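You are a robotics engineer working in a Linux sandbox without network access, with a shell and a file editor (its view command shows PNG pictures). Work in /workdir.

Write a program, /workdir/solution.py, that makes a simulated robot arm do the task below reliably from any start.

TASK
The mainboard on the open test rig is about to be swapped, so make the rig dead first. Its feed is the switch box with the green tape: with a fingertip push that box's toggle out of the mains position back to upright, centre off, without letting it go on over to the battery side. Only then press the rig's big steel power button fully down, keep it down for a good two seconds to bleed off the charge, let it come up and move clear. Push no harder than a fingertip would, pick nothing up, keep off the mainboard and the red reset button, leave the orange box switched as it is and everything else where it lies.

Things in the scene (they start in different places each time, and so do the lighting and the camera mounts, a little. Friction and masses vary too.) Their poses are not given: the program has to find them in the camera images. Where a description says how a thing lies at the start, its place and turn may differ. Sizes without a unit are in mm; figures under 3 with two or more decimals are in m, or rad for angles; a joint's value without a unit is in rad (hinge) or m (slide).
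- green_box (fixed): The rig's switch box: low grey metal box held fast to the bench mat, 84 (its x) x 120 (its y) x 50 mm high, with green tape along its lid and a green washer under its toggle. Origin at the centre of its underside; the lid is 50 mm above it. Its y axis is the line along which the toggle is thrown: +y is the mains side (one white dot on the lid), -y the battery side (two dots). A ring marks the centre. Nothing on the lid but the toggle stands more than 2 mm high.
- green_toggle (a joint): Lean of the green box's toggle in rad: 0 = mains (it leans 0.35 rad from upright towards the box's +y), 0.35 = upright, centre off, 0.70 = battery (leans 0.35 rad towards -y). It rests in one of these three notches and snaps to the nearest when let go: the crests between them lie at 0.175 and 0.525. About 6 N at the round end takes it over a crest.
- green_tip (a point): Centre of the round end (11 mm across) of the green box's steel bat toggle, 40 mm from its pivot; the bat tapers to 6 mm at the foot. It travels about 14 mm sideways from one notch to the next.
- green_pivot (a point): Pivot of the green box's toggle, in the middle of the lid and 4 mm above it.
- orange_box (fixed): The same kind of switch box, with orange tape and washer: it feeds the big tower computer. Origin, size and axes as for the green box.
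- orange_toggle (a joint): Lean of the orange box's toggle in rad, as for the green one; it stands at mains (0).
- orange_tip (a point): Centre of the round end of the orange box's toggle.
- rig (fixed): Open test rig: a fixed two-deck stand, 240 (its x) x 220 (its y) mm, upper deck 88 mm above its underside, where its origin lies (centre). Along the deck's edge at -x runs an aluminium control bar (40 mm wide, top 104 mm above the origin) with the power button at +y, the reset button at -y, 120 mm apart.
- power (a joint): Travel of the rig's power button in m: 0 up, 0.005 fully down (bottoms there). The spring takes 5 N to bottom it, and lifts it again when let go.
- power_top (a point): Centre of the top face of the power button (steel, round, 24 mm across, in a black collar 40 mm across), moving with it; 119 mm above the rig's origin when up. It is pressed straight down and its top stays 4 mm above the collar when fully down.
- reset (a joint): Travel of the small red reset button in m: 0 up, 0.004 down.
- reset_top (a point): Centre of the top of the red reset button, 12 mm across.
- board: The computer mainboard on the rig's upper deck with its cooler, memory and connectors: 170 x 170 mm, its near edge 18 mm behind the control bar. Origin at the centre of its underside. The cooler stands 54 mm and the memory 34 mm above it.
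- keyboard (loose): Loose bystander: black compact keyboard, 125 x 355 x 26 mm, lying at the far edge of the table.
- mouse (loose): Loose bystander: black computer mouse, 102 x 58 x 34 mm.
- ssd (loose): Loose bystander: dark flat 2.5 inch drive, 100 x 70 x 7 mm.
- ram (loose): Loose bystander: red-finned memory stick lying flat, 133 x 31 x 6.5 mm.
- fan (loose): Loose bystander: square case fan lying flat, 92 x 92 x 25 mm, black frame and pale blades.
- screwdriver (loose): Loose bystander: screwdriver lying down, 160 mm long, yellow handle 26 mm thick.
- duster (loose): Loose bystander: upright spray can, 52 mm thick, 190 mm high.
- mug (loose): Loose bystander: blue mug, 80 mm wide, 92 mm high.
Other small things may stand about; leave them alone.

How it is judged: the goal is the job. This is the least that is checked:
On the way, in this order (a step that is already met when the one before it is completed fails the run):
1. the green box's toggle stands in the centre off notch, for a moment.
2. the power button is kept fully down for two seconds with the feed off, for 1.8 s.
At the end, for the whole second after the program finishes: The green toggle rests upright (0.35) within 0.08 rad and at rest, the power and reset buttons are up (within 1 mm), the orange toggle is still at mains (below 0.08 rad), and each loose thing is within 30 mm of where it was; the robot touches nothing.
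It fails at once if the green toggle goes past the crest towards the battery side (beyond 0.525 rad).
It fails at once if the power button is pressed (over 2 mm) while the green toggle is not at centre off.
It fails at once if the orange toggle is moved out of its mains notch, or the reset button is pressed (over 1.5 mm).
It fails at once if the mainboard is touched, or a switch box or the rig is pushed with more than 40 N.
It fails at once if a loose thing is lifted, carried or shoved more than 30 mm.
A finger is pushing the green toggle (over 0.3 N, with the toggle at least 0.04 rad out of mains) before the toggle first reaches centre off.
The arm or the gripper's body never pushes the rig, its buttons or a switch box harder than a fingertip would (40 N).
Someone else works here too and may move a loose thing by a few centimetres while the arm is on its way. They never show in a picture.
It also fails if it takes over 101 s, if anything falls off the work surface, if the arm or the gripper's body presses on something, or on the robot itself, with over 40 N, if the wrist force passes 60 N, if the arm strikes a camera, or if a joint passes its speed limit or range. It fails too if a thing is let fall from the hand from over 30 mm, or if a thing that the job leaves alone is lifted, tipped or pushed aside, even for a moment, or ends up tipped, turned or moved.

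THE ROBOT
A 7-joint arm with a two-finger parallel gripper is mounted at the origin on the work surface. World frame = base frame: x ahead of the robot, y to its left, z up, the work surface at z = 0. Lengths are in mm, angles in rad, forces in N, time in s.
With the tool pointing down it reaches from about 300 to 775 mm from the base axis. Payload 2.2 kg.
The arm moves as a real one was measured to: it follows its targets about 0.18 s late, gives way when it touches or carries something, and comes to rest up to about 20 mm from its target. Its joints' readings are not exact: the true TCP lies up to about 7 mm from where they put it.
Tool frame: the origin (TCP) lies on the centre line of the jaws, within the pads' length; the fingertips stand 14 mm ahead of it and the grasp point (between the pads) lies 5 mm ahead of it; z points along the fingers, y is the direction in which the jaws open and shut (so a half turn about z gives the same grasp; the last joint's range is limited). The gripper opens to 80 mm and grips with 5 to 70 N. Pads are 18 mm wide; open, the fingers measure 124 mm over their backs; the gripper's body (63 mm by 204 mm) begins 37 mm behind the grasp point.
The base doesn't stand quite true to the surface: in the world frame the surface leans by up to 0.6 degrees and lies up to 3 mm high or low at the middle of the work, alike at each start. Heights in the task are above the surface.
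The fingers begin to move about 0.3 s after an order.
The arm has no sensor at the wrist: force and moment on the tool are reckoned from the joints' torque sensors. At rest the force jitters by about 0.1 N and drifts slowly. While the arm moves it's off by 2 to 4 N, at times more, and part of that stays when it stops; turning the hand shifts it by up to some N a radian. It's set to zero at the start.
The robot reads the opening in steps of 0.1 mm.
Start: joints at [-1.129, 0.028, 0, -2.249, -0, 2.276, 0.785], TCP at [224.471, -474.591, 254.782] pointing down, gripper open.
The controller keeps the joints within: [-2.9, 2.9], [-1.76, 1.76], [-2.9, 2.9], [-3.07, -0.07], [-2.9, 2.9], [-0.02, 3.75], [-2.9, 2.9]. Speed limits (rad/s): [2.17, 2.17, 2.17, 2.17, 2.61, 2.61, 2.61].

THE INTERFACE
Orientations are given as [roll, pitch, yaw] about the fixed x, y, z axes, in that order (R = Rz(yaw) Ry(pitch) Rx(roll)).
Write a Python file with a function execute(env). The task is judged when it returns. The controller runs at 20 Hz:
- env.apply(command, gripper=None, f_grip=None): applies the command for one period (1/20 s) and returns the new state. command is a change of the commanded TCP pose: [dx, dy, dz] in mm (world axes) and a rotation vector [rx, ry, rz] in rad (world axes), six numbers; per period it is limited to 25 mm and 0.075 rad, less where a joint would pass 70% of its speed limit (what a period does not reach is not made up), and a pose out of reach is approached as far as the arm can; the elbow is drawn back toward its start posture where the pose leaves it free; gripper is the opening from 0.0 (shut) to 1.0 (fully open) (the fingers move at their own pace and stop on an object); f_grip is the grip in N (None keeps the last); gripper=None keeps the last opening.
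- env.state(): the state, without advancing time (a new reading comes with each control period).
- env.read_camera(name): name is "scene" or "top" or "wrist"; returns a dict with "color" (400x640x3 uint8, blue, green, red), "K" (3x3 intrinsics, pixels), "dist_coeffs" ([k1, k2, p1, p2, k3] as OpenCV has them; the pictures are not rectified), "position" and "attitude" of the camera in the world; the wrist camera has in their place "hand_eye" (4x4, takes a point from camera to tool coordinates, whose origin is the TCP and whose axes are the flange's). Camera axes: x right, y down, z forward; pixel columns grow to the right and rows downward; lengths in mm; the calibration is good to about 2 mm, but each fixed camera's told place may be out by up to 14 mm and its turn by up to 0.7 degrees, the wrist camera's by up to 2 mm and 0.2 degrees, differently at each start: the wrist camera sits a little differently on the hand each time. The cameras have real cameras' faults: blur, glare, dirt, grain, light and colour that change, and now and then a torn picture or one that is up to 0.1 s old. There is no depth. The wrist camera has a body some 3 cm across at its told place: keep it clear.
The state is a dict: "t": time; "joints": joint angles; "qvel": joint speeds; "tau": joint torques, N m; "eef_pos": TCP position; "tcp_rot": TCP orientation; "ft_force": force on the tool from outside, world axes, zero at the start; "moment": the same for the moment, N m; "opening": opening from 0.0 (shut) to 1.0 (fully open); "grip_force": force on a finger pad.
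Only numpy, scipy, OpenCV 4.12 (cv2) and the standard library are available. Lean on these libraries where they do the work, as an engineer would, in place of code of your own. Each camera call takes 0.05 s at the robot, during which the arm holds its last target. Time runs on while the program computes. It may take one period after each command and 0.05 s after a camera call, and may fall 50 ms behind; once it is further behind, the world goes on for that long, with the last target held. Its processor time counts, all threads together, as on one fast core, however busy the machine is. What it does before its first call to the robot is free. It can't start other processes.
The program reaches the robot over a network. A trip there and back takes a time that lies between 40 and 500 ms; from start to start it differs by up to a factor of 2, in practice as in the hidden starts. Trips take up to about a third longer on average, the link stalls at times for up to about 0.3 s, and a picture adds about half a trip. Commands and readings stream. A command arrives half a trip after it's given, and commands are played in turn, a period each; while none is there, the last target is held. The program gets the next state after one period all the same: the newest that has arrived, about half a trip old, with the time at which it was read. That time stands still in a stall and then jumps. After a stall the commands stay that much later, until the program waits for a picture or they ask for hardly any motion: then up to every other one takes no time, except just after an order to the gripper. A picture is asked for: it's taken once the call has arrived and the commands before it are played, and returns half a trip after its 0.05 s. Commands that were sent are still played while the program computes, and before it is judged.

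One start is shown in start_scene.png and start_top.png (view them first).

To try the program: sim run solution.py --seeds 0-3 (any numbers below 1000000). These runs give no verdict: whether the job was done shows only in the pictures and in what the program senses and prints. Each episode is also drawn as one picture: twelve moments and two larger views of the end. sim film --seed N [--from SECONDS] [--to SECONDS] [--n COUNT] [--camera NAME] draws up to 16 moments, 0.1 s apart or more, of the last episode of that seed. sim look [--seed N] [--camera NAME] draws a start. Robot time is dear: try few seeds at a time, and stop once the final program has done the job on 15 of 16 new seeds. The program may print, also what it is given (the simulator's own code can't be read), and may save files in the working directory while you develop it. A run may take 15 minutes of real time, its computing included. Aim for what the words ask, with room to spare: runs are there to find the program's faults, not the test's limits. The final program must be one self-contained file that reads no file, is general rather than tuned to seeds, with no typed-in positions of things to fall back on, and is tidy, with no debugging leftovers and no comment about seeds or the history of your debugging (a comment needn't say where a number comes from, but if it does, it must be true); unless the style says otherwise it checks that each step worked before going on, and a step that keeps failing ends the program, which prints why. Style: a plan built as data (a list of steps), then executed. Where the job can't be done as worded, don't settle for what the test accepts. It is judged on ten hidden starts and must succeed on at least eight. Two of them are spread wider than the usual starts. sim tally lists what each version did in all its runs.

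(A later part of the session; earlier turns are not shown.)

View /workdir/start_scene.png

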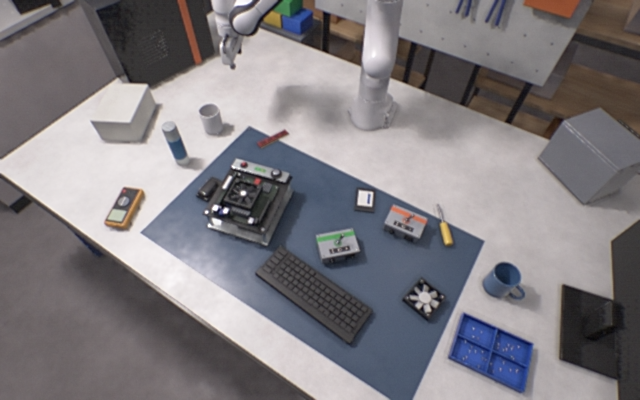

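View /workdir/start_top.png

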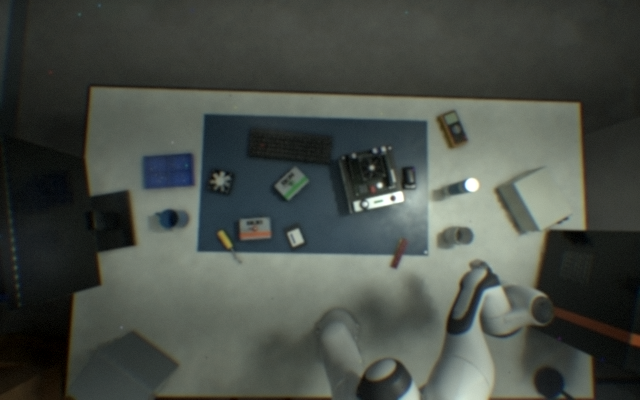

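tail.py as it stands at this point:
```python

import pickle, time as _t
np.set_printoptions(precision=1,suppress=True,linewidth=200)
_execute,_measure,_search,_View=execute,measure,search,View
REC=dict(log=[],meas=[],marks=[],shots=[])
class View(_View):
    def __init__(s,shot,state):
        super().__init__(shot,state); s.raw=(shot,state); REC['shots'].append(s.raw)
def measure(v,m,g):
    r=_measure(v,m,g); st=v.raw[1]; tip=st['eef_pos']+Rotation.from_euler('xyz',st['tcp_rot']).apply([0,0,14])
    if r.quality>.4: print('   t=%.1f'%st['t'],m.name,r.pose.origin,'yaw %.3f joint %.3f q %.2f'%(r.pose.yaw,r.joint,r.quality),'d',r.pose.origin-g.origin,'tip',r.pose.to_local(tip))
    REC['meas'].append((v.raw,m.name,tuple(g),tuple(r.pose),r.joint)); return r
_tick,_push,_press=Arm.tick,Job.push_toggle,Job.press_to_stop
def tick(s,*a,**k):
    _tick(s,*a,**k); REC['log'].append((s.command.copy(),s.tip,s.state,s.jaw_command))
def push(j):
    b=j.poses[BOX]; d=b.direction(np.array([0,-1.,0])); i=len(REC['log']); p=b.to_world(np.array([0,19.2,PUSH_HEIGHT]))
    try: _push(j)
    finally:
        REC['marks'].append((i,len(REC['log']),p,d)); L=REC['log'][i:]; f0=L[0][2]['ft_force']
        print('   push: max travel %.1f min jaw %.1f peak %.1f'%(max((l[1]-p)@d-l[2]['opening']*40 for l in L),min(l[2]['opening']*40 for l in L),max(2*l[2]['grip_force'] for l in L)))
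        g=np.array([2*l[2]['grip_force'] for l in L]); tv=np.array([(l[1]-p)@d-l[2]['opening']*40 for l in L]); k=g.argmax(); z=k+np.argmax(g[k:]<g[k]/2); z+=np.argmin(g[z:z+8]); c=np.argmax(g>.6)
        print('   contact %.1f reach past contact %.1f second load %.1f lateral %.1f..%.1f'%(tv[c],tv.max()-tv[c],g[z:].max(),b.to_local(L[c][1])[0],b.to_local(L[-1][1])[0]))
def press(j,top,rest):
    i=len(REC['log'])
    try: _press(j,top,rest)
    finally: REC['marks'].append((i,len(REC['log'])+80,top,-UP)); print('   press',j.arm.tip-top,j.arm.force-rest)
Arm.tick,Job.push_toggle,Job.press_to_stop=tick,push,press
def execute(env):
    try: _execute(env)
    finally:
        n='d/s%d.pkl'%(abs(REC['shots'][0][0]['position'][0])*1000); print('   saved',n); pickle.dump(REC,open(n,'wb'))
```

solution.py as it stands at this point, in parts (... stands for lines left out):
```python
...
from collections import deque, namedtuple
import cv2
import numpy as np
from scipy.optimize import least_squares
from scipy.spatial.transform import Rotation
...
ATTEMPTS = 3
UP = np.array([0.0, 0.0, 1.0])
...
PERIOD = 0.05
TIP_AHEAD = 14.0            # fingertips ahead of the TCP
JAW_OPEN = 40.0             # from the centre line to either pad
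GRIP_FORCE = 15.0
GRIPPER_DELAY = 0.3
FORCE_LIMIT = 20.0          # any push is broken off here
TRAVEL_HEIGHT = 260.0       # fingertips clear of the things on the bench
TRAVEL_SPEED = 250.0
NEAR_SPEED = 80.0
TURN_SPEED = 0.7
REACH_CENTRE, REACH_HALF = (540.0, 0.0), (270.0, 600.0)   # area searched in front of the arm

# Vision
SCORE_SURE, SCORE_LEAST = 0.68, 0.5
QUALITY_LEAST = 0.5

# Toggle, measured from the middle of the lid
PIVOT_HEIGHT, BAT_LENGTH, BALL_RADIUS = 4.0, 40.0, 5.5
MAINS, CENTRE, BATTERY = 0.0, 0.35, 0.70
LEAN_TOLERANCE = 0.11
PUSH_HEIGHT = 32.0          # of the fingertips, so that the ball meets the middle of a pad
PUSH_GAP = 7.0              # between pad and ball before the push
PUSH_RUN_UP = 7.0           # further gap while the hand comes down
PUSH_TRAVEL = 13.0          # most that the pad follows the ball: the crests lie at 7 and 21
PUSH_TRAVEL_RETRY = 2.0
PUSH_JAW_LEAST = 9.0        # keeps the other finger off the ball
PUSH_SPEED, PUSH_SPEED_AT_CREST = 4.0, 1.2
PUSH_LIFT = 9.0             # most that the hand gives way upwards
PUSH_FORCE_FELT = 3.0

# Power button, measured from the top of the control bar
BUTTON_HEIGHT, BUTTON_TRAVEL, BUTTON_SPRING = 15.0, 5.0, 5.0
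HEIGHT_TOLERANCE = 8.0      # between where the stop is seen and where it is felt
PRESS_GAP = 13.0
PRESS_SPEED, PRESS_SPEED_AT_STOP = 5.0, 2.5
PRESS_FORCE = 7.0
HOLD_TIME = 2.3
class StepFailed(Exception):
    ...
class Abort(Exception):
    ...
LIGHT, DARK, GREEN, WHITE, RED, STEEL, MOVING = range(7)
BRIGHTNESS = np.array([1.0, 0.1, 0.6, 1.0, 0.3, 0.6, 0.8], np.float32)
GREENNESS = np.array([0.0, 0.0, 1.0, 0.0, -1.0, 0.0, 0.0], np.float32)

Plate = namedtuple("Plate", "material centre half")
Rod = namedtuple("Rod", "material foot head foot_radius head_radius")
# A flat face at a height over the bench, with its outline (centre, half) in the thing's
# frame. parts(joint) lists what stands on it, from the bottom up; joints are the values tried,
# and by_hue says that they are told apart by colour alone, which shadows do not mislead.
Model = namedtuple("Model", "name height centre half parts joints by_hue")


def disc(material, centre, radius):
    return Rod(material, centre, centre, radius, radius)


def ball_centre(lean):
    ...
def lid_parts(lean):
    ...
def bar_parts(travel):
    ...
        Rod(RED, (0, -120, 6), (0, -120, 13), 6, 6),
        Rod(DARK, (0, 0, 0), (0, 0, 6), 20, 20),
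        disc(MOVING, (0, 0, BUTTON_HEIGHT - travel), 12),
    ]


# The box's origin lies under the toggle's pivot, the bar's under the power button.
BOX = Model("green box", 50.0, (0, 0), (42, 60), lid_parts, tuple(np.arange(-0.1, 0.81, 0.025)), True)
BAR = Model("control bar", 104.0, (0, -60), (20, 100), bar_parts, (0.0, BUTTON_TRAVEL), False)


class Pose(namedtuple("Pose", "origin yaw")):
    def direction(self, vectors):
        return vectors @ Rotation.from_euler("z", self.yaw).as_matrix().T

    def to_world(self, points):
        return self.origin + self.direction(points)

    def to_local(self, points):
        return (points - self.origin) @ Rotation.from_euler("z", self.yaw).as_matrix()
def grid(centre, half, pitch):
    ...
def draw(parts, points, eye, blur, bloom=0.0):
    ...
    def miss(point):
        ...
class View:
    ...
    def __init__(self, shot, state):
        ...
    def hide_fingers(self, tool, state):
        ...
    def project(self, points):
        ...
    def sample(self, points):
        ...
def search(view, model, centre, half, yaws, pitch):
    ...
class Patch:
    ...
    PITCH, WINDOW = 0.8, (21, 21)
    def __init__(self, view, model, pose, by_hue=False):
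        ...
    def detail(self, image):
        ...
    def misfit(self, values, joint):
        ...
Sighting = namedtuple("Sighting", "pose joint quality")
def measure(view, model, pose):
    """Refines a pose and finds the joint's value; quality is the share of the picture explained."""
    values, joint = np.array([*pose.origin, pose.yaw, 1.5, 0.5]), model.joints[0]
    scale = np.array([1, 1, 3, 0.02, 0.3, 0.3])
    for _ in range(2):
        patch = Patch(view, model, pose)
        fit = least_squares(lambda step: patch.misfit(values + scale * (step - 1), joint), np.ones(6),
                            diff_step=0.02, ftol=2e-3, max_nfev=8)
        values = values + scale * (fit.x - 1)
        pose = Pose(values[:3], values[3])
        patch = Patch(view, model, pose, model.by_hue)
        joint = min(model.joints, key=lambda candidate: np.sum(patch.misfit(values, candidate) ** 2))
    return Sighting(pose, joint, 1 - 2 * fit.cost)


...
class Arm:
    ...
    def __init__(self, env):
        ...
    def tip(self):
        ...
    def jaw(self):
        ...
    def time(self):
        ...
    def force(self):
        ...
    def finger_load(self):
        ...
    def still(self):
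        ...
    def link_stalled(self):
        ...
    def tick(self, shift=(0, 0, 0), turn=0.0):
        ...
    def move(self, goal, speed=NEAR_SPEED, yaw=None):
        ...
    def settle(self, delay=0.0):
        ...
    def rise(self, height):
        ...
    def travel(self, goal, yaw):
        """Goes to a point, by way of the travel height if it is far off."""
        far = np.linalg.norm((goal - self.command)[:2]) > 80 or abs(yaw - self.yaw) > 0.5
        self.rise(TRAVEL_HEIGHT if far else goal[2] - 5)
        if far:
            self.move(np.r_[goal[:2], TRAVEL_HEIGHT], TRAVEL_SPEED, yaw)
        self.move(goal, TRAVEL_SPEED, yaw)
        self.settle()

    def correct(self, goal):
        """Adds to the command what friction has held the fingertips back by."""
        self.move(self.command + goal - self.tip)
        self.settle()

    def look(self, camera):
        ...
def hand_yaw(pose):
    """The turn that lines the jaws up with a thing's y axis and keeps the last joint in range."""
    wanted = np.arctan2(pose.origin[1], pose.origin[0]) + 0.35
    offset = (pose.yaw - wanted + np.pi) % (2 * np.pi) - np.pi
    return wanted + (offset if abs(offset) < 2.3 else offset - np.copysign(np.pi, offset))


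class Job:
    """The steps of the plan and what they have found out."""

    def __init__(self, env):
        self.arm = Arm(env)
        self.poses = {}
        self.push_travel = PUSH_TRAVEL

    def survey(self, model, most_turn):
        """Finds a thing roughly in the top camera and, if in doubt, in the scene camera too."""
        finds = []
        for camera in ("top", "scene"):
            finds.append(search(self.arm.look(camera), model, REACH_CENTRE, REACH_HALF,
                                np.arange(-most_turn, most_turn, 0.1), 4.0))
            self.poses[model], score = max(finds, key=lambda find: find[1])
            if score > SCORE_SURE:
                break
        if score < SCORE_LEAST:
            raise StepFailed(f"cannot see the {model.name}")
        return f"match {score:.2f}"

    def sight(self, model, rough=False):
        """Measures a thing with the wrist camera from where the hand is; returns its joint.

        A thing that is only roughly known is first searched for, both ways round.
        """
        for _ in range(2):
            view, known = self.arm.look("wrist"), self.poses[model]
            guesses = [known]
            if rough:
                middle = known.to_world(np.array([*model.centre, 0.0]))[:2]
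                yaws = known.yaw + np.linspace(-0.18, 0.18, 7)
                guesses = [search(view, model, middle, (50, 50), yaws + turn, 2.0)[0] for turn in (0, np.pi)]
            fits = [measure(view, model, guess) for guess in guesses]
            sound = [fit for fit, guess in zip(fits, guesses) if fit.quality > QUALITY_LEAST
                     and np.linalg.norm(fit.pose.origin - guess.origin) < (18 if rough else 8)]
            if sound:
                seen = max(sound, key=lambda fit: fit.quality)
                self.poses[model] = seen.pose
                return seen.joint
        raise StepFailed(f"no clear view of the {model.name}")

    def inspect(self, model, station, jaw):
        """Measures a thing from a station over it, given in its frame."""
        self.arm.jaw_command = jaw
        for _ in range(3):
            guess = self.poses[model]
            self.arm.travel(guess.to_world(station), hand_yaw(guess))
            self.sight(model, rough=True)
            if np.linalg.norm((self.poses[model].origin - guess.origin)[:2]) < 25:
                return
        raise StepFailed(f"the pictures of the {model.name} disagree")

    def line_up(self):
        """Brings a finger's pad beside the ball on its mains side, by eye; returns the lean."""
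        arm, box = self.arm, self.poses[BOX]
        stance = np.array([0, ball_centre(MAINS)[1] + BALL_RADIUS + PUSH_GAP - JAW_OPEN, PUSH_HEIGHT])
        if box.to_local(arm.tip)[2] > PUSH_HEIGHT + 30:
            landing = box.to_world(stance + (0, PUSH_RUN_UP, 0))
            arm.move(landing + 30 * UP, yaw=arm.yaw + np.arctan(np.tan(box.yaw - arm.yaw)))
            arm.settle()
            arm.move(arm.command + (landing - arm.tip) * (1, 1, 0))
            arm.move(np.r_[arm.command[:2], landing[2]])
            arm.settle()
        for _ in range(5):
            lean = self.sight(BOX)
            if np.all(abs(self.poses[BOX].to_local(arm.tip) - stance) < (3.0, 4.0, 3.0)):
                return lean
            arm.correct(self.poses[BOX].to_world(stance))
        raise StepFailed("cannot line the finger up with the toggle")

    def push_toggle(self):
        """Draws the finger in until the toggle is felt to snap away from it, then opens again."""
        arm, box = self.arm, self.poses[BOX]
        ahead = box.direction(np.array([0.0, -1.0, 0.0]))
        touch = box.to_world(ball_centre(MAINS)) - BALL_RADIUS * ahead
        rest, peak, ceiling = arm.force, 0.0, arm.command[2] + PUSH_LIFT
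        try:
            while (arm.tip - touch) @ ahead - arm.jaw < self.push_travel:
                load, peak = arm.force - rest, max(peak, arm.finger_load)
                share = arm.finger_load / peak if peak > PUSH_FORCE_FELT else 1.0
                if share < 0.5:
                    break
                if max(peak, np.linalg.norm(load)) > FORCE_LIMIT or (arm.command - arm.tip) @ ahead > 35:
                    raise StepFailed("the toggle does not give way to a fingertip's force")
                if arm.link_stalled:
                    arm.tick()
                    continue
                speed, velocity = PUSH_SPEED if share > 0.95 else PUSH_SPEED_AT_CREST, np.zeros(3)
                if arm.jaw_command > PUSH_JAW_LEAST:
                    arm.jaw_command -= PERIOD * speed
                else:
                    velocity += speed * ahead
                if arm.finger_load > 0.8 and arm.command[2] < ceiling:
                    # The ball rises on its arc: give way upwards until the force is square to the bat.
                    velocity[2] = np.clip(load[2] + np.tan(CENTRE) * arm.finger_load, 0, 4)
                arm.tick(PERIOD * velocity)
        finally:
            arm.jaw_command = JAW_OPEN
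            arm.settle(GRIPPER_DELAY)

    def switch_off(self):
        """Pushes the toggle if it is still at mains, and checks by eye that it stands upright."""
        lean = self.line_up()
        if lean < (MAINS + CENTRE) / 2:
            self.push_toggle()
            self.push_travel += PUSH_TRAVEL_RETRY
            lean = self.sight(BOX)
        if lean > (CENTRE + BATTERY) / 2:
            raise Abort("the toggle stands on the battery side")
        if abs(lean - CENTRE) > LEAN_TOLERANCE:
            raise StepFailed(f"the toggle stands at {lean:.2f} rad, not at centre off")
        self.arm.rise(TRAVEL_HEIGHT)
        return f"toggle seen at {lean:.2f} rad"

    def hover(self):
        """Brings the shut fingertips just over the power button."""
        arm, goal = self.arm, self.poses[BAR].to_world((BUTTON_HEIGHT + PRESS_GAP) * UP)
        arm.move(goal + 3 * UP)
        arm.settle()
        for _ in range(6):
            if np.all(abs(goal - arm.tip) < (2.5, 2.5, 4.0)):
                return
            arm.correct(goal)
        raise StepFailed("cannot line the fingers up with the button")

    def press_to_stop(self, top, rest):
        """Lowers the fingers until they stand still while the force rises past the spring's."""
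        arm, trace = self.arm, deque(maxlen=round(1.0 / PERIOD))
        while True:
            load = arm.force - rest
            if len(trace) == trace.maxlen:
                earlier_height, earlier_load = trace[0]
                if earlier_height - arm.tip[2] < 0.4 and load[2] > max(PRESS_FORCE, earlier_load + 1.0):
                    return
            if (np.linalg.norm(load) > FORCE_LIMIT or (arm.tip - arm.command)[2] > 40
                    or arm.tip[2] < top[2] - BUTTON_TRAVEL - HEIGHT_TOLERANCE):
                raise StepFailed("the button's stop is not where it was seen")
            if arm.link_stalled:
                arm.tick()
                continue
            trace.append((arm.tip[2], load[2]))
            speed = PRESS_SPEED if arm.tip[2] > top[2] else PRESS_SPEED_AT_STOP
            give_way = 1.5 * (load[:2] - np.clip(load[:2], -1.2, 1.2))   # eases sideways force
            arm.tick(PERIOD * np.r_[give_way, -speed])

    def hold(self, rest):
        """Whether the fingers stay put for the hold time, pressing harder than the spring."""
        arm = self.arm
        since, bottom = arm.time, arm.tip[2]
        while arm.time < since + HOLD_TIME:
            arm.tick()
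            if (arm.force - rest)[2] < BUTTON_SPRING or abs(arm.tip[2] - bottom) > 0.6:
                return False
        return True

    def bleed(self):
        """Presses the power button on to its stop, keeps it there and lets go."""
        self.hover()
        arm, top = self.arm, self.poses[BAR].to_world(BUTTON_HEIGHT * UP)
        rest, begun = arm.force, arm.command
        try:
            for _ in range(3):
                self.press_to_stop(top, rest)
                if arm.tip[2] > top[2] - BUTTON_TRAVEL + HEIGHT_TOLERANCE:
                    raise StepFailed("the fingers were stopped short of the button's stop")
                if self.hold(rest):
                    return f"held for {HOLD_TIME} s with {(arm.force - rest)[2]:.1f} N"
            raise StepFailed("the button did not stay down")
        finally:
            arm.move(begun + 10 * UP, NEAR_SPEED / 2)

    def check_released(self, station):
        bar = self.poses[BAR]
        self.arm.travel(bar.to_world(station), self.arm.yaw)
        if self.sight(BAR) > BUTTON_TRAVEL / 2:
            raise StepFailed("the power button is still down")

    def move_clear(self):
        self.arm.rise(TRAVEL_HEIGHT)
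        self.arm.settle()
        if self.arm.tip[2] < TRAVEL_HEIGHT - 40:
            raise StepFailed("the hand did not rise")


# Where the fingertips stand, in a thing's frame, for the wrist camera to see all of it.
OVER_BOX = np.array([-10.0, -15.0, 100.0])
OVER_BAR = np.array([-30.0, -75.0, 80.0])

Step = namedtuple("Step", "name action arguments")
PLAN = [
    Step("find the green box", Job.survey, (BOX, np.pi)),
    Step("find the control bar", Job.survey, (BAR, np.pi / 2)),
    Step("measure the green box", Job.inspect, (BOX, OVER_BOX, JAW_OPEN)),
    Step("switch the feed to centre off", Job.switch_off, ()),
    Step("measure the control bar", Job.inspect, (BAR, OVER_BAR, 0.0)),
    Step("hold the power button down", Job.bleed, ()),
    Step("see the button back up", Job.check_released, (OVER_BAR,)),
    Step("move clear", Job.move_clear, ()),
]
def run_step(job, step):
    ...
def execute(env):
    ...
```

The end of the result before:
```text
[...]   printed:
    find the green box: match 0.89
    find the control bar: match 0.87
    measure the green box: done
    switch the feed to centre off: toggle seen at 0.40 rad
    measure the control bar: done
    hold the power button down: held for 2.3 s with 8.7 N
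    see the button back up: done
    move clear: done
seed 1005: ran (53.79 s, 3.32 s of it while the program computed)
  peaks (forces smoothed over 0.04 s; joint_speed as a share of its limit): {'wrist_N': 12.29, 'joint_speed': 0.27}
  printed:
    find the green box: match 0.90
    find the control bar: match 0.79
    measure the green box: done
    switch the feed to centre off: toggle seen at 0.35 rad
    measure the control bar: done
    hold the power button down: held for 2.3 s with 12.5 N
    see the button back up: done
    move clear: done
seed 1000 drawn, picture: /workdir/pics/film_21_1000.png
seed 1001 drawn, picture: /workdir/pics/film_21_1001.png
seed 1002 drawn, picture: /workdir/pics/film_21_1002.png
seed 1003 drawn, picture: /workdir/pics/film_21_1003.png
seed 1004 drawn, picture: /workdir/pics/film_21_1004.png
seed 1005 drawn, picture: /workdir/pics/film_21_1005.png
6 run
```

```bash
cd /workdir; a=$(sim film --seed 1004 --from 15 --to 22.5 --n 16 --camera wrist| grep -o '/work.*png'); cp $a m.png;  a=$(sim film --seed 1004 --from 30 --to 41 --n 12 --camera wrist| grep -o '/work.*png'); cp $a m2.png
```

View /workdir/m.png

View /workdir/m2.png

View /workdir/pics/film_21_1004.png

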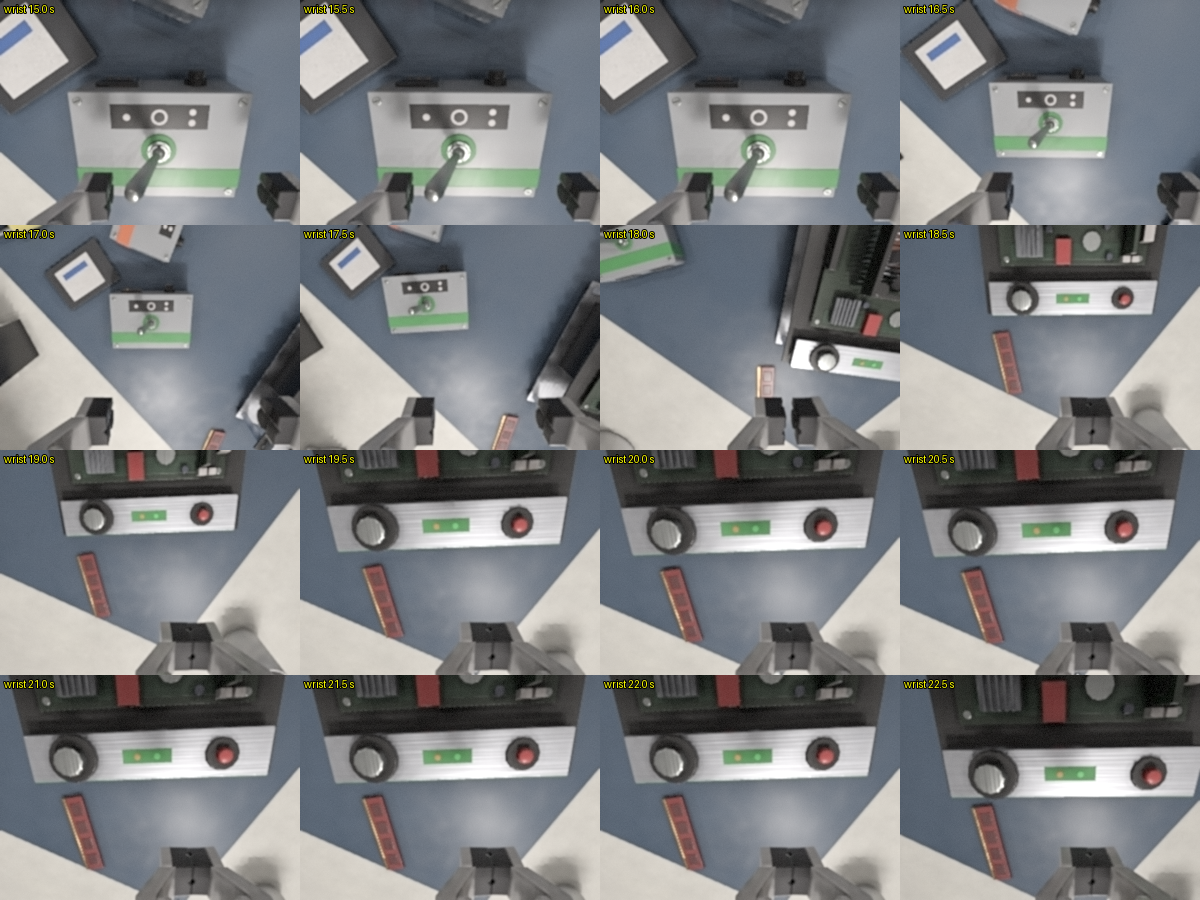

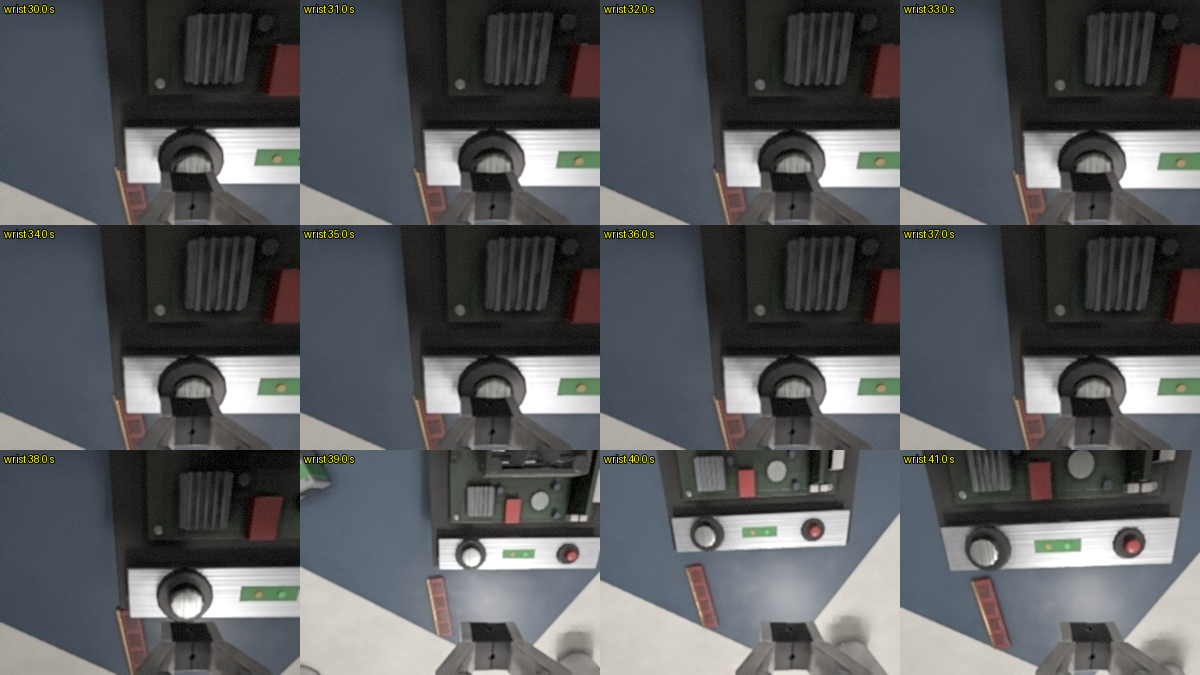

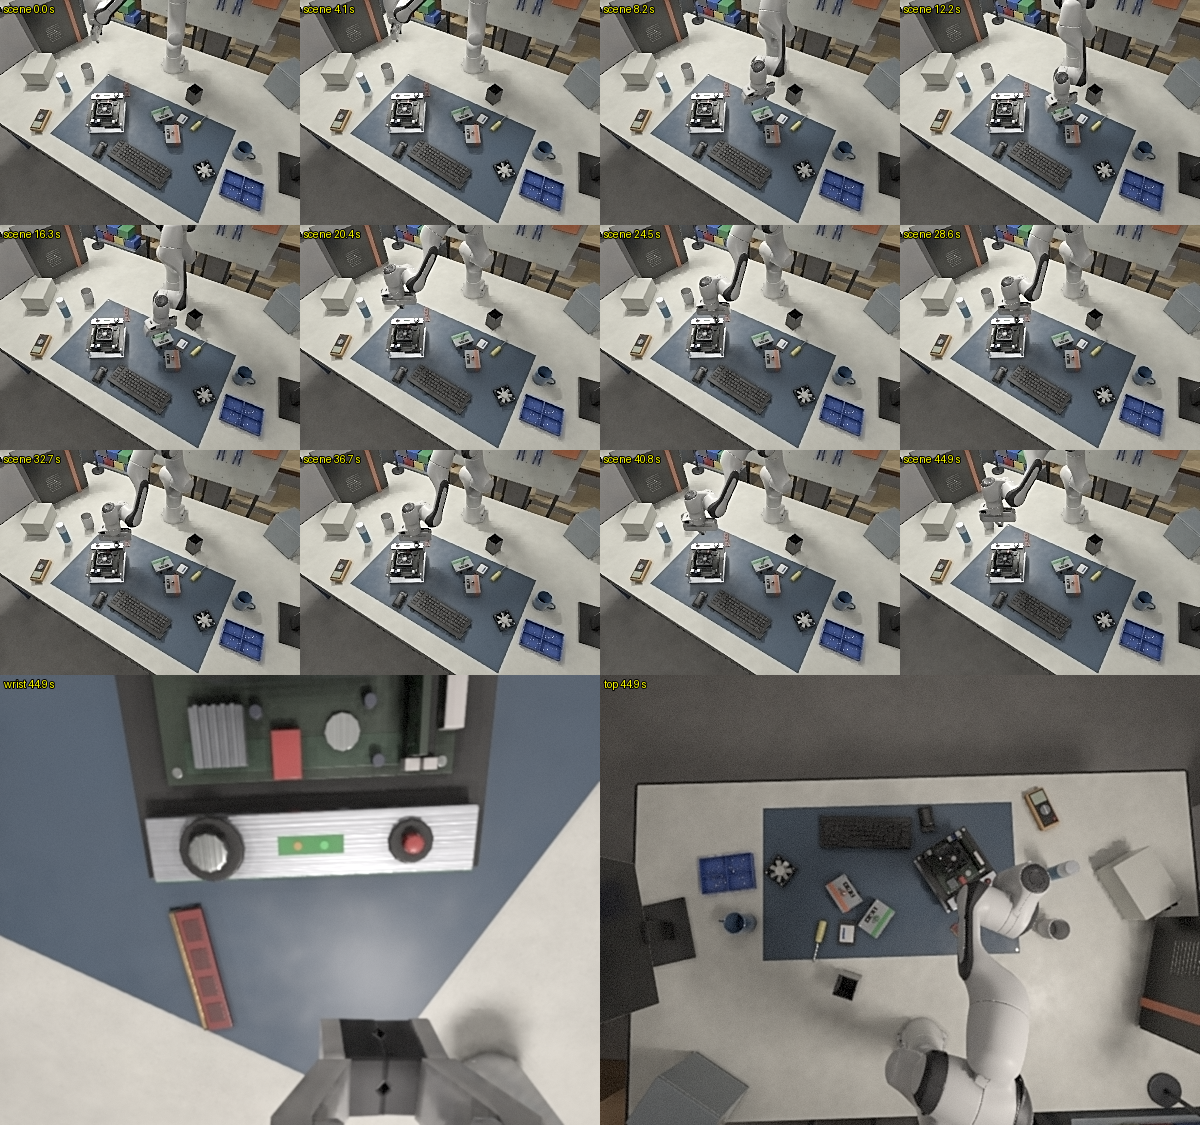

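```bash
cd /workdir; cp solution.py v4.py; (cat solution.py tail.py; echo 'del PLAN[4:]') > dev.py; sim run dev.py --seeds 1004; f=$(ls -t d/s*.pkl|head -1); cp $f d/bad.pkl; OPENBLAS_NUM_THREADS=1 python3 - <<'E'
import pickle
from solution import *
np.set_printoptions(precision=3,suppress=True,linewidth=200)
R=pickle.load(open('d/bad.pkl','rb')); ims=[]
for raw,n,_,p,j in R['meas'][:1]+R['meas'][2:]:
    p=Pose(*p); P=Patch(View(*raw),BOX,p,True); print(j,np.array([np.sum(P.misfit(np.r_[p.origin,p.yaw,1.5,.5],c)**2) for c in BOX.joints[::2]]))
    ims.append(np.vstack([raw[0]['color'],cv2.resize(np.clip(128+P.seen.reshape(P.points.shape)[::-1,::-1]*7000,0,255).astype('u1'),(640,400))]))
cv2.imwrite('m.png',np.hstack(ims))
E
```

View /workdir/m.png

```text
seed 1004: ran (18.22 s, 2.96 s of it while the program computed)
  peaks (forces smoothed over 0.04 s; joint_speed as a share of its limit): {'wrist_N': 1.15, 'joint_speed': 0.31}
  printed:
    find the green box: match 0.89
    find the control bar: match 0.87
       t=8.7 green box [451.9 153.5  53.6] yaw 0.936 joint -0.025 q 0.86 d [-0.1  1.5  3.6] tip [-25.5 -15.4  93.1]
       t=8.7 green box [431.5 127.3  96. ] yaw 4.077 joint 0.800 q 0.41 d [ 9.5 15.3 46. ] tip [-7.7 16.2 50.6]
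    measure the green box: done
       t=13.3 green box [451.6 155.6  55.9] yaw 0.933 joint 0.375 q 0.60 d [-0.3  2.1  2.3] tip [-1.6 -8.8 28.4]
       t=15.3 green box [451.  155.3  54.5] yaw 0.926 joint 0.400 q 0.67 d [-0.5 -0.3 -1.4] tip [  1.6 -14.8  33. ]
    switch the feed to centre off: toggle seen at 0.40 rad
       saved d/s427290.pkl
seed 1004 drawn, picture: /workdir/pics/film_22_1004.png
1 run
-0.025000000000000022 [0.169 0.144 0.141 0.161 0.191 0.215 0.227 0.235 0.244 0.256 0.268 0.278 0.285 0.289 0.289 0.287 0.283 0.278 0.272]
0.3749999999999999 [0.567 0.549 0.53  0.524 0.529 0.534 0.541 0.546 0.533 0.521 0.522 0.529 0.537 0.543 0.548 0.554 0.565 0.582 0.601]
0.3999999999999999 [0.667 0.654 0.635 0.621 0.621 0.625 0.629 0.637 0.632 0.617 0.611 0.615 0.622 0.627 0.627 0.624 0.62  0.62  0.623]
```

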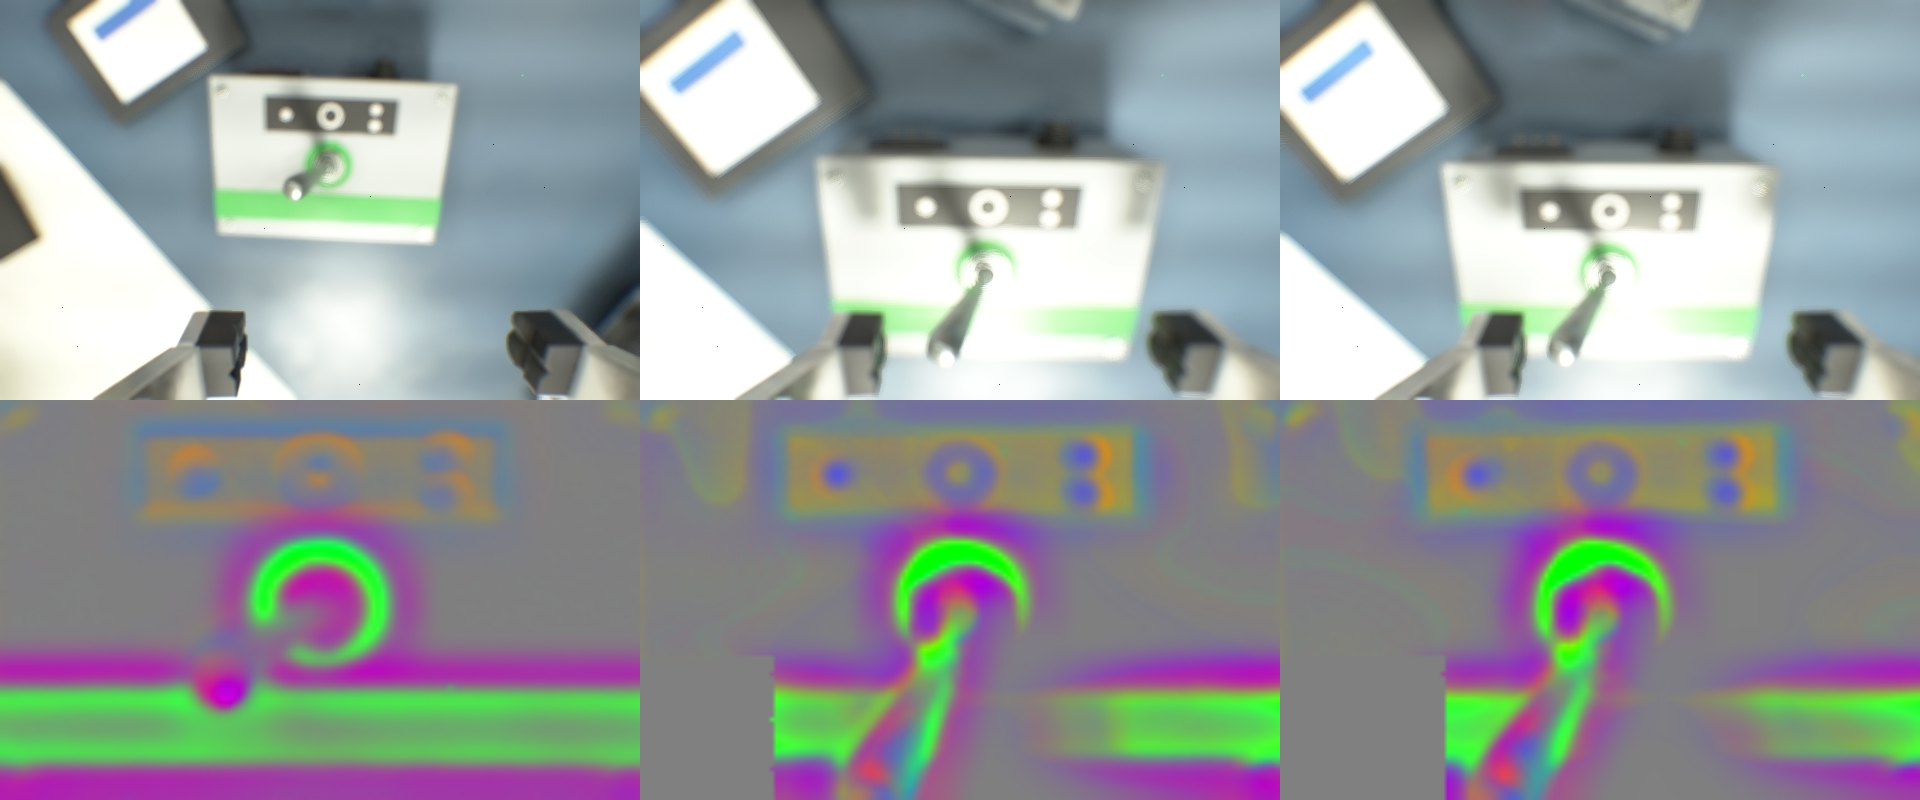

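```bash
cd /workdir; python3 - <<'E'
s=open('solution.py').read()
def rep(a,b):
    global s
    assert s.count(a)==1,a
    s=s.replace(a,b)
def between(a,b,new):
    global s
    i=s.index(a); j=s.index(b,i) if b else len(s); s=s[:i]+new+s[j:]
rep('joints are the values tried,\n# and by_hue says that they are told apart by colour alone, which shadows do not mislead.',
    'joints are the values tried.\n# From its stations the fingertips give the wrist camera a full view, each with the glare elsewhere.')
rep('joints by_hue")','joints stations")')
between('BOX = Model','class Pose','''BOX = Model("green box", 50.0, (0, 0), (42, 60), lid_parts, tuple(np.arange(-0.1, 0.81, 0.025)),
            stations=((0, -15, 100), (0, 45, 100), (0, -80, 115)))
BAR = Model("control bar", 104.0, (0, -60), (20, 100), bar_parts, (0.0, BUTTON_TRAVEL),
            stations=((-30, -75, 80), (25, -75, 100), (-50, -50, 100)))


''')
rep('''        patch = Patch(view, model, pose, model.by_hue)
        joint = min(model.joints, key=lambda candidate: np.sum(patch.misfit(values, candidate) ** 2))
''','''        # Shadows mislead brightness and glare misleads hue, so the joint is judged by both.
        patches = patch, Patch(view, model, pose, by_hue=True)
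        joint = min(model.joints, key=lambda value: sum(np.sum(p.misfit(values, value) ** 2) for p in patches))
''')
rep('QUALITY_LEAST = 0.5','QUALITY_SURE, QUALITY_LEAST = 0.7, 0.55')
rep('PUSH_TRAVEL = 13.0 ','PUSH_TRAVEL = 11.5 '); rep('PUSH_TRAVEL_RETRY = 2.0\n','')
rep('        self.push_travel = PUSH_TRAVEL\n','        self.toggle_gave_way = False\n'); rep('< self.push_travel:','< PUSH_TRAVEL:')
rep('[:2]) > 80 or','[:2]) > 140 or')
between('    def correct(','    def look(','''    def place(self, pose, point, tolerance):
        """Brings the fingertips to a nearby point of a thing's frame, making up for friction."""
        for _ in range(6):
            error = point - pose.to_local(self.tip)
            if np.all(abs(error) < tolerance):
                return
            self.move(self.command + pose.direction(error))
            self.settle()
        raise StepFailed("the fingertips do not get to their place")

''')
between('    def sight(','    def push_toggle(','''    def sightings(self, model):
        """Visits a thing's stations in turn and yields each measurement that can be trusted."""
        for station in model.stations:
            known = self.poses[model]
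            self.arm.travel(known.to_world(np.array(station)), hand_yaw(known))
            view = self.arm.look("wrist")
            middle = known.to_world(np.array([*model.centre, 0.0]))[:2]
            yaws = known.yaw + np.linspace(-0.18, 0.18, 7)
            guesses = [search(view, model, middle, (50, 50), yaws + turn, 2.0)[0] for turn in (0, np.pi)]
            fits = [measure(view, model, guess) for guess in guesses]
            sound = [fit for fit in fits
                     if fit.quality > QUALITY_LEAST and abs(fit.pose.origin[2] - model.height) < 15]
            if sound:
                yield max(sound, key=lambda fit: fit.quality)

    def inspect(self, model, jaw):
        """Measures a thing with the wrist camera, from further stations if the view is poor."""
        self.arm.jaw_command = jaw
        quality = 0.0
        for seen in self.sightings(model):
            if seen.quality > quality:
                self.poses[model], quality = seen.pose, seen.quality
            if quality > QUALITY_SURE:
                break
        if not quality:
            raise StepFailed(f"no clear view of the {model.name}")
        return f"fit {quality:.2f}"

    def confirm(self, model, wanted, tolerance):
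        """Looks at a thing until most views show its joint as wanted; returns the last reading."""
        readings = []
        for seen in self.sightings(model):
            readings.append(round(float(seen.joint), 2))
            if np.mean(abs(np.subtract(readings, wanted)) < tolerance) > 0.5:
                return seen.joint
        raise StepFailed(f"views of the {model.name} read {readings}, not {wanted}")

    def line_up(self):
        """Brings a finger's pad down beside the ball, on its mains side."""
        arm, box = self.arm, self.poses[BOX]
        stance = np.array([0, ball_centre(MAINS)[1] + BALL_RADIUS + PUSH_GAP - JAW_OPEN, PUSH_HEIGHT])
        if box.to_local(arm.tip)[2] > PUSH_HEIGHT + 30:
            landing = box.to_world(stance + (0, PUSH_RUN_UP, 0))
            arm.move(landing + 30 * UP, yaw=arm.yaw + np.arctan(np.tan(box.yaw - arm.yaw)))
            arm.settle()
            arm.move(arm.command + (landing - arm.tip) * (1, 1, 0))
            arm.move(np.r_[arm.command[:2], landing[2]])
            arm.settle()
        close_up = measure(arm.look("wrist"), BOX, box)
        if close_up.quality > QUALITY_SURE and np.linalg.norm(close_up.pose.origin - box.origin) < 8:
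            self.poses[BOX] = close_up.pose
        arm.place(self.poses[BOX], stance, (2.5, 4.0, 3.0))

''')
rep('''                arm.tick(PERIOD * velocity)
''','''                arm.tick(PERIOD * velocity)
            return peak > PUSH_FORCE_FELT
''')
rep('"""Draws the finger in until the toggle is felt to snap away from it, then opens again."""','"""Draws the finger in past the first crest and opens again; tells if the toggle was felt."""')
between('    def switch_off(','    def press_to_stop(','''    def switch_off(self):
        """Pushes the toggle, which has to be both felt to give way and seen to stand upright."""
        self.line_up()
        self.toggle_gave_way |= self.push_toggle()
        if not self.toggle_gave_way:
            raise StepFailed("the finger did not feel the toggle")
        return f"felt it give, seen at {self.confirm(BOX, CENTRE, LEAN_TOLERANCE):.2f} rad"

    def hover(self):
        """Brings the shut fingertips just over the power button."""
        bar, point = self.poses[BAR], (BUTTON_HEIGHT + PRESS_GAP) * UP
        self.arm.move(bar.to_world(point + 3 * UP))
        self.arm.settle()
        self.arm.place(bar, point, (2.5, 2.5, 4.0))

''')
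between('    def check_released(','    def move_clear(','''    def check_released(self):
        self.confirm(BAR, 0.0, BUTTON_TRAVEL / 2)

''')
between('# Where the fingertips stand','Step = namedtuple','')
rep('OVER_BOX, ',''); rep('(BAR, OVER_BAR, 0.0)','(BAR, 0.0)'); rep('(OVER_BAR,)','()')
open('solution.py','w').write(s)
t=open('tail.py').read().replace('try: _push(j)','try: return _push(j)').replace('r.quality>.4','r.quality>.53'); open('tail.py','w').write(t)
E
OPENBLAS_NUM_THREADS=1 python3 - <<'E'
import pickle,glob
from solution import *
for f in glob.glob('d/[rs]*.pkl'):
    R=pickle.load(open(f,'rb')); o=[]
    for raw,n,_,p,j in R['meas']:
        r=measure(View(*raw),BOX if 'box' in n else BAR,Pose(*p))
        if r.quality>.55:o.append('%s%.2f(%.2f)'%(n[0],*r[1:]))
    print(f,*o)
E
cat solution.py tail.py > dev.py; sim run dev.py --seeds 1004
# exercise the fall-back paths: every station, and a second push on the upright toggle
(cat solution.py tail.py; cat <<'E'
PLAN[4:]=[Step('all box views',lambda j:str([s.joint for s in j.sightings(BOX)]),()),PLAN[3],PLAN[4],Step('all bar views',lambda j:str([s.joint for s in j.sightings(BAR)]),())]
E
) > dev2.py; sim run dev2.py --seeds 16
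```

```text
d/s444730.pkl g-0.03(0.80) g-0.03(0.79) g-0.03(0.82) g0.35(0.81) c0.00(0.81) c0.00(0.80)
d/s435463.pkl g-0.03(0.86) g-0.03(0.88) g-0.00(0.87) g0.35(0.89) c0.00(0.74) c0.00(0.75)
d/s427594.pkl g-0.03(0.86) g-0.03(0.83) g-0.03(0.83) g0.32(0.86) c0.00(0.79) c0.00(0.79)
d/s417210.pkl g-0.00(0.88) g-0.03(0.74) g-0.00(0.71) g0.32(0.75) c0.00(0.75) c0.00(0.69) c0.00(0.68)
d/s443953.pkl g-0.03(0.84) g-0.03(0.72) g-0.03(0.73) g0.32(0.77) c0.00(0.79) c0.00(0.80)
d/s427515.pkl g-0.00(0.75) g-0.00(0.75) g-0.00(0.76) g-0.00(0.75) g0.35(0.76) c0.00(0.78) c0.00(0.77)
d/s427290.pkl g-0.03(0.86) g-0.00(0.69) g-0.00(0.70)
d/r435463.pkl g-0.03(0.81) g-0.03(0.82) g0.32(0.83) c0.00(0.77) c0.00(0.77)
d/r408029.pkl g-0.00(0.77) g-0.00(0.78) g0.32(0.80) c0.00(0.79) c0.00(0.78)
d/s414751.pkl g-0.00(0.88) g-0.03(0.76) g-0.03(0.75) g-0.03(0.76) g-0.03(0.77) g-0.03(0.77) g0.32(0.78) c0.00(0.82) c0.00(0.81)
seed 1004: ran (54.5 s, 4.73 s of it while the program computed)
  peaks (forces smoothed over 0.04 s; joint_speed as a share of its limit): {'wrist_N': 10.2, 'joint_speed': 0.31}
  printed:
    find the green box: match 0.89
    find the control bar: match 0.87
       t=8.7 green box [451.9 153.3  53.5] yaw 0.935 joint -0.025 q 0.86 d [-0.1  1.3  3.5] tip [-15.4 -15.1  92.9]
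    measure the green box: fit 0.86
       t=13.5 green box [451.1 154.8  53.7] yaw 0.929 joint -0.000 q 0.72 d [-0.8  1.5  0.2] tip [-1.1 -8.6 30.4]
       push: max travel 16.1 min jaw 15.9 peak 8.0
       contact 0.6 reach past contact 15.5 second load 4.3 lateral 0.1..1.7
       t=25.2 green box [451.8 153.5  53.5] yaw 0.934 joint 0.325 q 0.81 d [0.6 0.7 3.5] tip [  6.  -17.8  92.3]
    switch the feed to centre off: felt it give, seen at 0.32 rad
       t=31.9 control bar [ 506.5 -150.6  107. ] yaw 0.558 joint 0.000 q 0.79 d [-1.2 -0.4  3. ] tip [-41.2 -81.8  70.9]
    measure the control bar: fit 0.79
       press [-3.4  3.4 -3.8] [-1.3  1.8  7.2]
    hold the power button down: held for 2.3 s with 8.7 N
       t=50.9 control bar [ 506.8 -150.7  107.5] yaw 0.557 joint 0.000 q 0.75 d [0.3 1.9 3.5] tip [-30.  -70.9  76.5]
    see the button back up: done
    move clear: done
       saved d/s427290.pkl
seed 1004 drawn, picture: /workdir/pics/film_23_1004.png
1 run
seed 16: ran (76.76 s, 10.54 s of it while the program computed)
  peaks (forces smoothed over 0.04 s; joint_speed as a share of its limit): {'wrist_N': 8.04, 'joint_speed': 0.29}
  printed:
    find the green box: match 0.91
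    find the control bar: match 0.76
       t=10.6 green box [472.8  51.8  52.7] yaw 0.154 joint -0.000 q 0.85 d [ 0.8 -0.2  2.7] tip [-11.8 -24.2  94. ]
    measure the green box: fit 0.85
       t=16.4 green box [472.6  53.   53.2] yaw 0.161 joint -0.025 q 0.75 d [-0.2  1.2  0.4] tip [-0.  -8.7 30.4]
       push: max travel 16.3 min jaw 11.0 peak 7.3
       contact 0.7 reach past contact 15.5 second load 4.4 lateral 0.7..3.7
       t=30.0 green box [473.   52.1  53.2] yaw 0.154 joint 0.350 q 0.77 d [ 2.4 -0.9  3.2] tip [  7.4 -11.3  92.9]
    switch the feed to centre off: felt it give, seen at 0.35 rad
       t=33.0 green box [473.   52.   53.4] yaw 0.154 joint 0.350 q 0.77 d [ 2.4 -1.   3.4] tip [  7.4 -11.2  92.8]
       t=36.6 green box [473.5  51.7  53.7] yaw 0.152 joint 0.350 q 0.62 d [0.9 0.7 3.7] tip [ 6.4 46.  92. ]
       t=40.8 green box [471.9  51.9  51.6] yaw 0.155 joint 0.350 q 0.83 d [ 1.3 -1.1  1.6] tip [  1.2 -78.3 109.5]
    all box views: [np.float64(0.34999999999999987), np.float64(0.34999999999999987), np.float64(0.34999999999999987)]
       t=46.8 green box [472.8  53.2  53.4] yaw 0.160 joint 0.325 q 0.77 d [0.1 0.2 0.2] tip [-1.9 -6.6 30.8]
       push: max travel 15.1 min jaw 14.4 peak 1.9
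       contact 14.9 reach past contact 0.2 second load 0.0 lateral -2.1..-2.1
       t=59.2 green box [473.   52.1  53.3] yaw 0.154 joint 0.350 q 0.77 d [ 2.3 -1.1  3.3] tip [  3.9 -12.4  92.6]
    switch the feed to centre off: felt it give, seen at 0.35 rad
       t=65.3 control bar [ 406.6 -206.3  106.6] yaw 0.116 joint 0.000 q 0.72 d [2.4 2.2 2.6] tip [-12.5 -46.8  74.7]
    measure the control bar: fit 0.72
       t=68.3 control bar [ 406.4 -206.3  105.4] yaw 0.112 joint 0.000 q 0.68 d [1.7 0.  1.4] tip [-32.3 -72.1  76.7]
       t=71.6 control bar [ 406.4 -206.8  106. ] yaw 0.105 joint 0.000 q 0.79 d [1.7 1.5 2. ] tip [ 22.4 -73.8  97.5]
       t=74.8 control bar [ 406.1 -206.9  106.2] yaw 0.114 joint 0.000 q 0.77 d [-0.5  1.4  2.2] tip [-45.4 -50.2  97. ]
       t=74.8 control bar [ 420.4 -323.3  100.8] yaw 3.282 joint 0.000 q 0.54 d [-0.2  4.1 -3.2] tip [ 44.6 -68.3 102.4]
    all bar views: [0.0, 0.0, 0.0]
       saved d/s417210.pkl
seed 16 drawn, picture: /workdir/pics/film_24_16.png
1 run
```

```bash
cd /workdir; python3 - <<'E'
s=open('solution.py').read()
a='''            give_way = 1.5 * (load[:2] - np.clip(load[:2], -1.2, 1.2))   # eases sideways force
            arm.tick(PERIOD * np.r_[give_way, -speed])
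'''
assert a in s
s=s.replace(a,'''            if arm.tip[2] > top[2] + 4:     # still in the air: keep over the middle
                sideways = np.clip(0.7 * (top - arm.tip)[:2], -3, 3)
            else:                           # on the button: ease the sideways force
                sideways = 1.5 * (load[:2] - np.clip(load[:2], -1.2, 1.2))
            arm.tick(PERIOD * np.r_[sideways, -speed])
''')
open('solution.py','w').write(s)
E
sim run solution.py --seeds 2000-2007 | tee runA.txt | grep -v drawn
```

```text
seed 2000: ran (53.45 s, 4.77 s of it while the program computed)
  peaks (forces smoothed over 0.04 s; joint_speed as a share of its limit): {'wrist_N': 13.55, 'joint_speed': 0.25}
  printed:
    find the green box: match 0.89
    find the control bar: match 0.84
    measure the green box: fit 0.75
    switch the feed to centre off: felt it give, seen at 0.35 rad
    measure the control bar: fit 0.76
    hold the power button down: held for 2.3 s with 14.4 N
    see the button back up: done
    move clear: done
seed 2001: ran (57.29 s, 4.46 s of it while the program computed)
  peaks (forces smoothed over 0.04 s; joint_speed as a share of its limit): {'wrist_N': 11.0, 'joint_speed': 0.38}
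  printed:
    find the green box: match 0.90
    find the control bar: match 0.83
    measure the green box: fit 0.86
    switch the feed to centre off: felt it give, seen at 0.32 rad
    measure the control bar: fit 0.83
    hold the power button down: held for 2.3 s with 11.8 N
    see the button back up: done
    move clear: done
seed 2002: ran (53.87 s, 4.58 s of it while the program computed)
  peaks (forces smoothed over 0.04 s; joint_speed as a share of its limit): {'wrist_N': 10.58, 'joint_speed': 0.36}
  printed:
    find the green box: match 0.82
    find the control bar: match 0.88
    measure the green box: fit 0.87
    switch the feed to centre off: felt it give, seen at 0.35 rad
    measure the control bar: fit 0.84
    hold the power button down: held for 2.3 s with 10.3 N
    see the button back up: done
    move clear: done
seed 2003: ran (58.24 s, 4.57 s of it while the program computed)
  peaks (forces smoothed over 0.04 s; joint_speed as a share of its limit): {'wrist_N': 10.07, 'joint_speed': 0.46}
  printed:
    find the green box: match 0.89
    find the control bar: match 0.83
    measure the green box: fit 0.79
    switch the feed to centre off: felt it give, seen at 0.35 rad
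    measure the control bar: fit 0.80
    hold the power button down: held for 2.3 s with 9.6 N
    see the button back up: done
    move clear: done
seed 2004: ran (67.28 s, 6.45 s of it while the program computed)
  peaks (forces smoothed over 0.04 s; joint_speed as a share of its limit): {'wrist_N': 11.75, 'joint_speed': 0.34}
  printed:
    find the green box: match 0.88
    find the control bar: match 0.85
    measure the green box: fit 0.81
    switch the feed to centre off: felt it give, seen at 0.35 rad
    measure the control bar: fit 0.72
    hold the power button down: held for 2.3 s with 10.5 N
    see the button back up: done
    move clear: done
seed 2005: ran (55.63 s, 4.92 s of it while the program computed)
  peaks (forces smoothed over 0.04 s; joint_speed as a share of its limit): {'wrist_N': 14.7, 'joint_speed': 0.27}
  printed:
    find the green box: match 0.89
    find the control bar: match 0.83
    measure the green box: fit 0.82
    switch the feed to centre off: felt it give, seen at 0.35 rad
    measure the control bar: fit 0.83
    hold the power button down: held for 2.3 s with 13.4 N
    see the button back up: done
    move clear: done
seed 2006: ran (51.16 s, 4.74 s of it while the program computed)
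  peaks (forces smoothed over 0.04 s; joint_speed as a share of its limit): {'wrist_N': 11.56, 'joint_speed': 0.3}
  printed:
    find the green box: match 0.91
    find the control bar: match 0.82
    measure the green box: fit 0.81
    switch the feed to centre off: felt it give, seen at 0.35 rad
    measure the control bar: fit 0.76
    hold the power button down: held for 2.3 s with 10.9 N
    see the button back up: done
    move clear: done
seed 2007: ran (60.84 s, 5.27 s of it while the program computed)
  peaks (forces smoothed over 0.04 s; joint_speed as a share of its limit): {'wrist_N': 12.29, 'joint_speed': 0.54}
  printed:
    find the green box: match 0.91
    find the control bar: match 0.84
    measure the green box: fit 0.88
    switch the feed to centre off: felt it give, seen at 0.35 rad
    measure the control bar: fit 0.75
    hold the power button down: held for 2.3 s with 13.4 N
    see the button back up: done
    move clear: done
8 run
```

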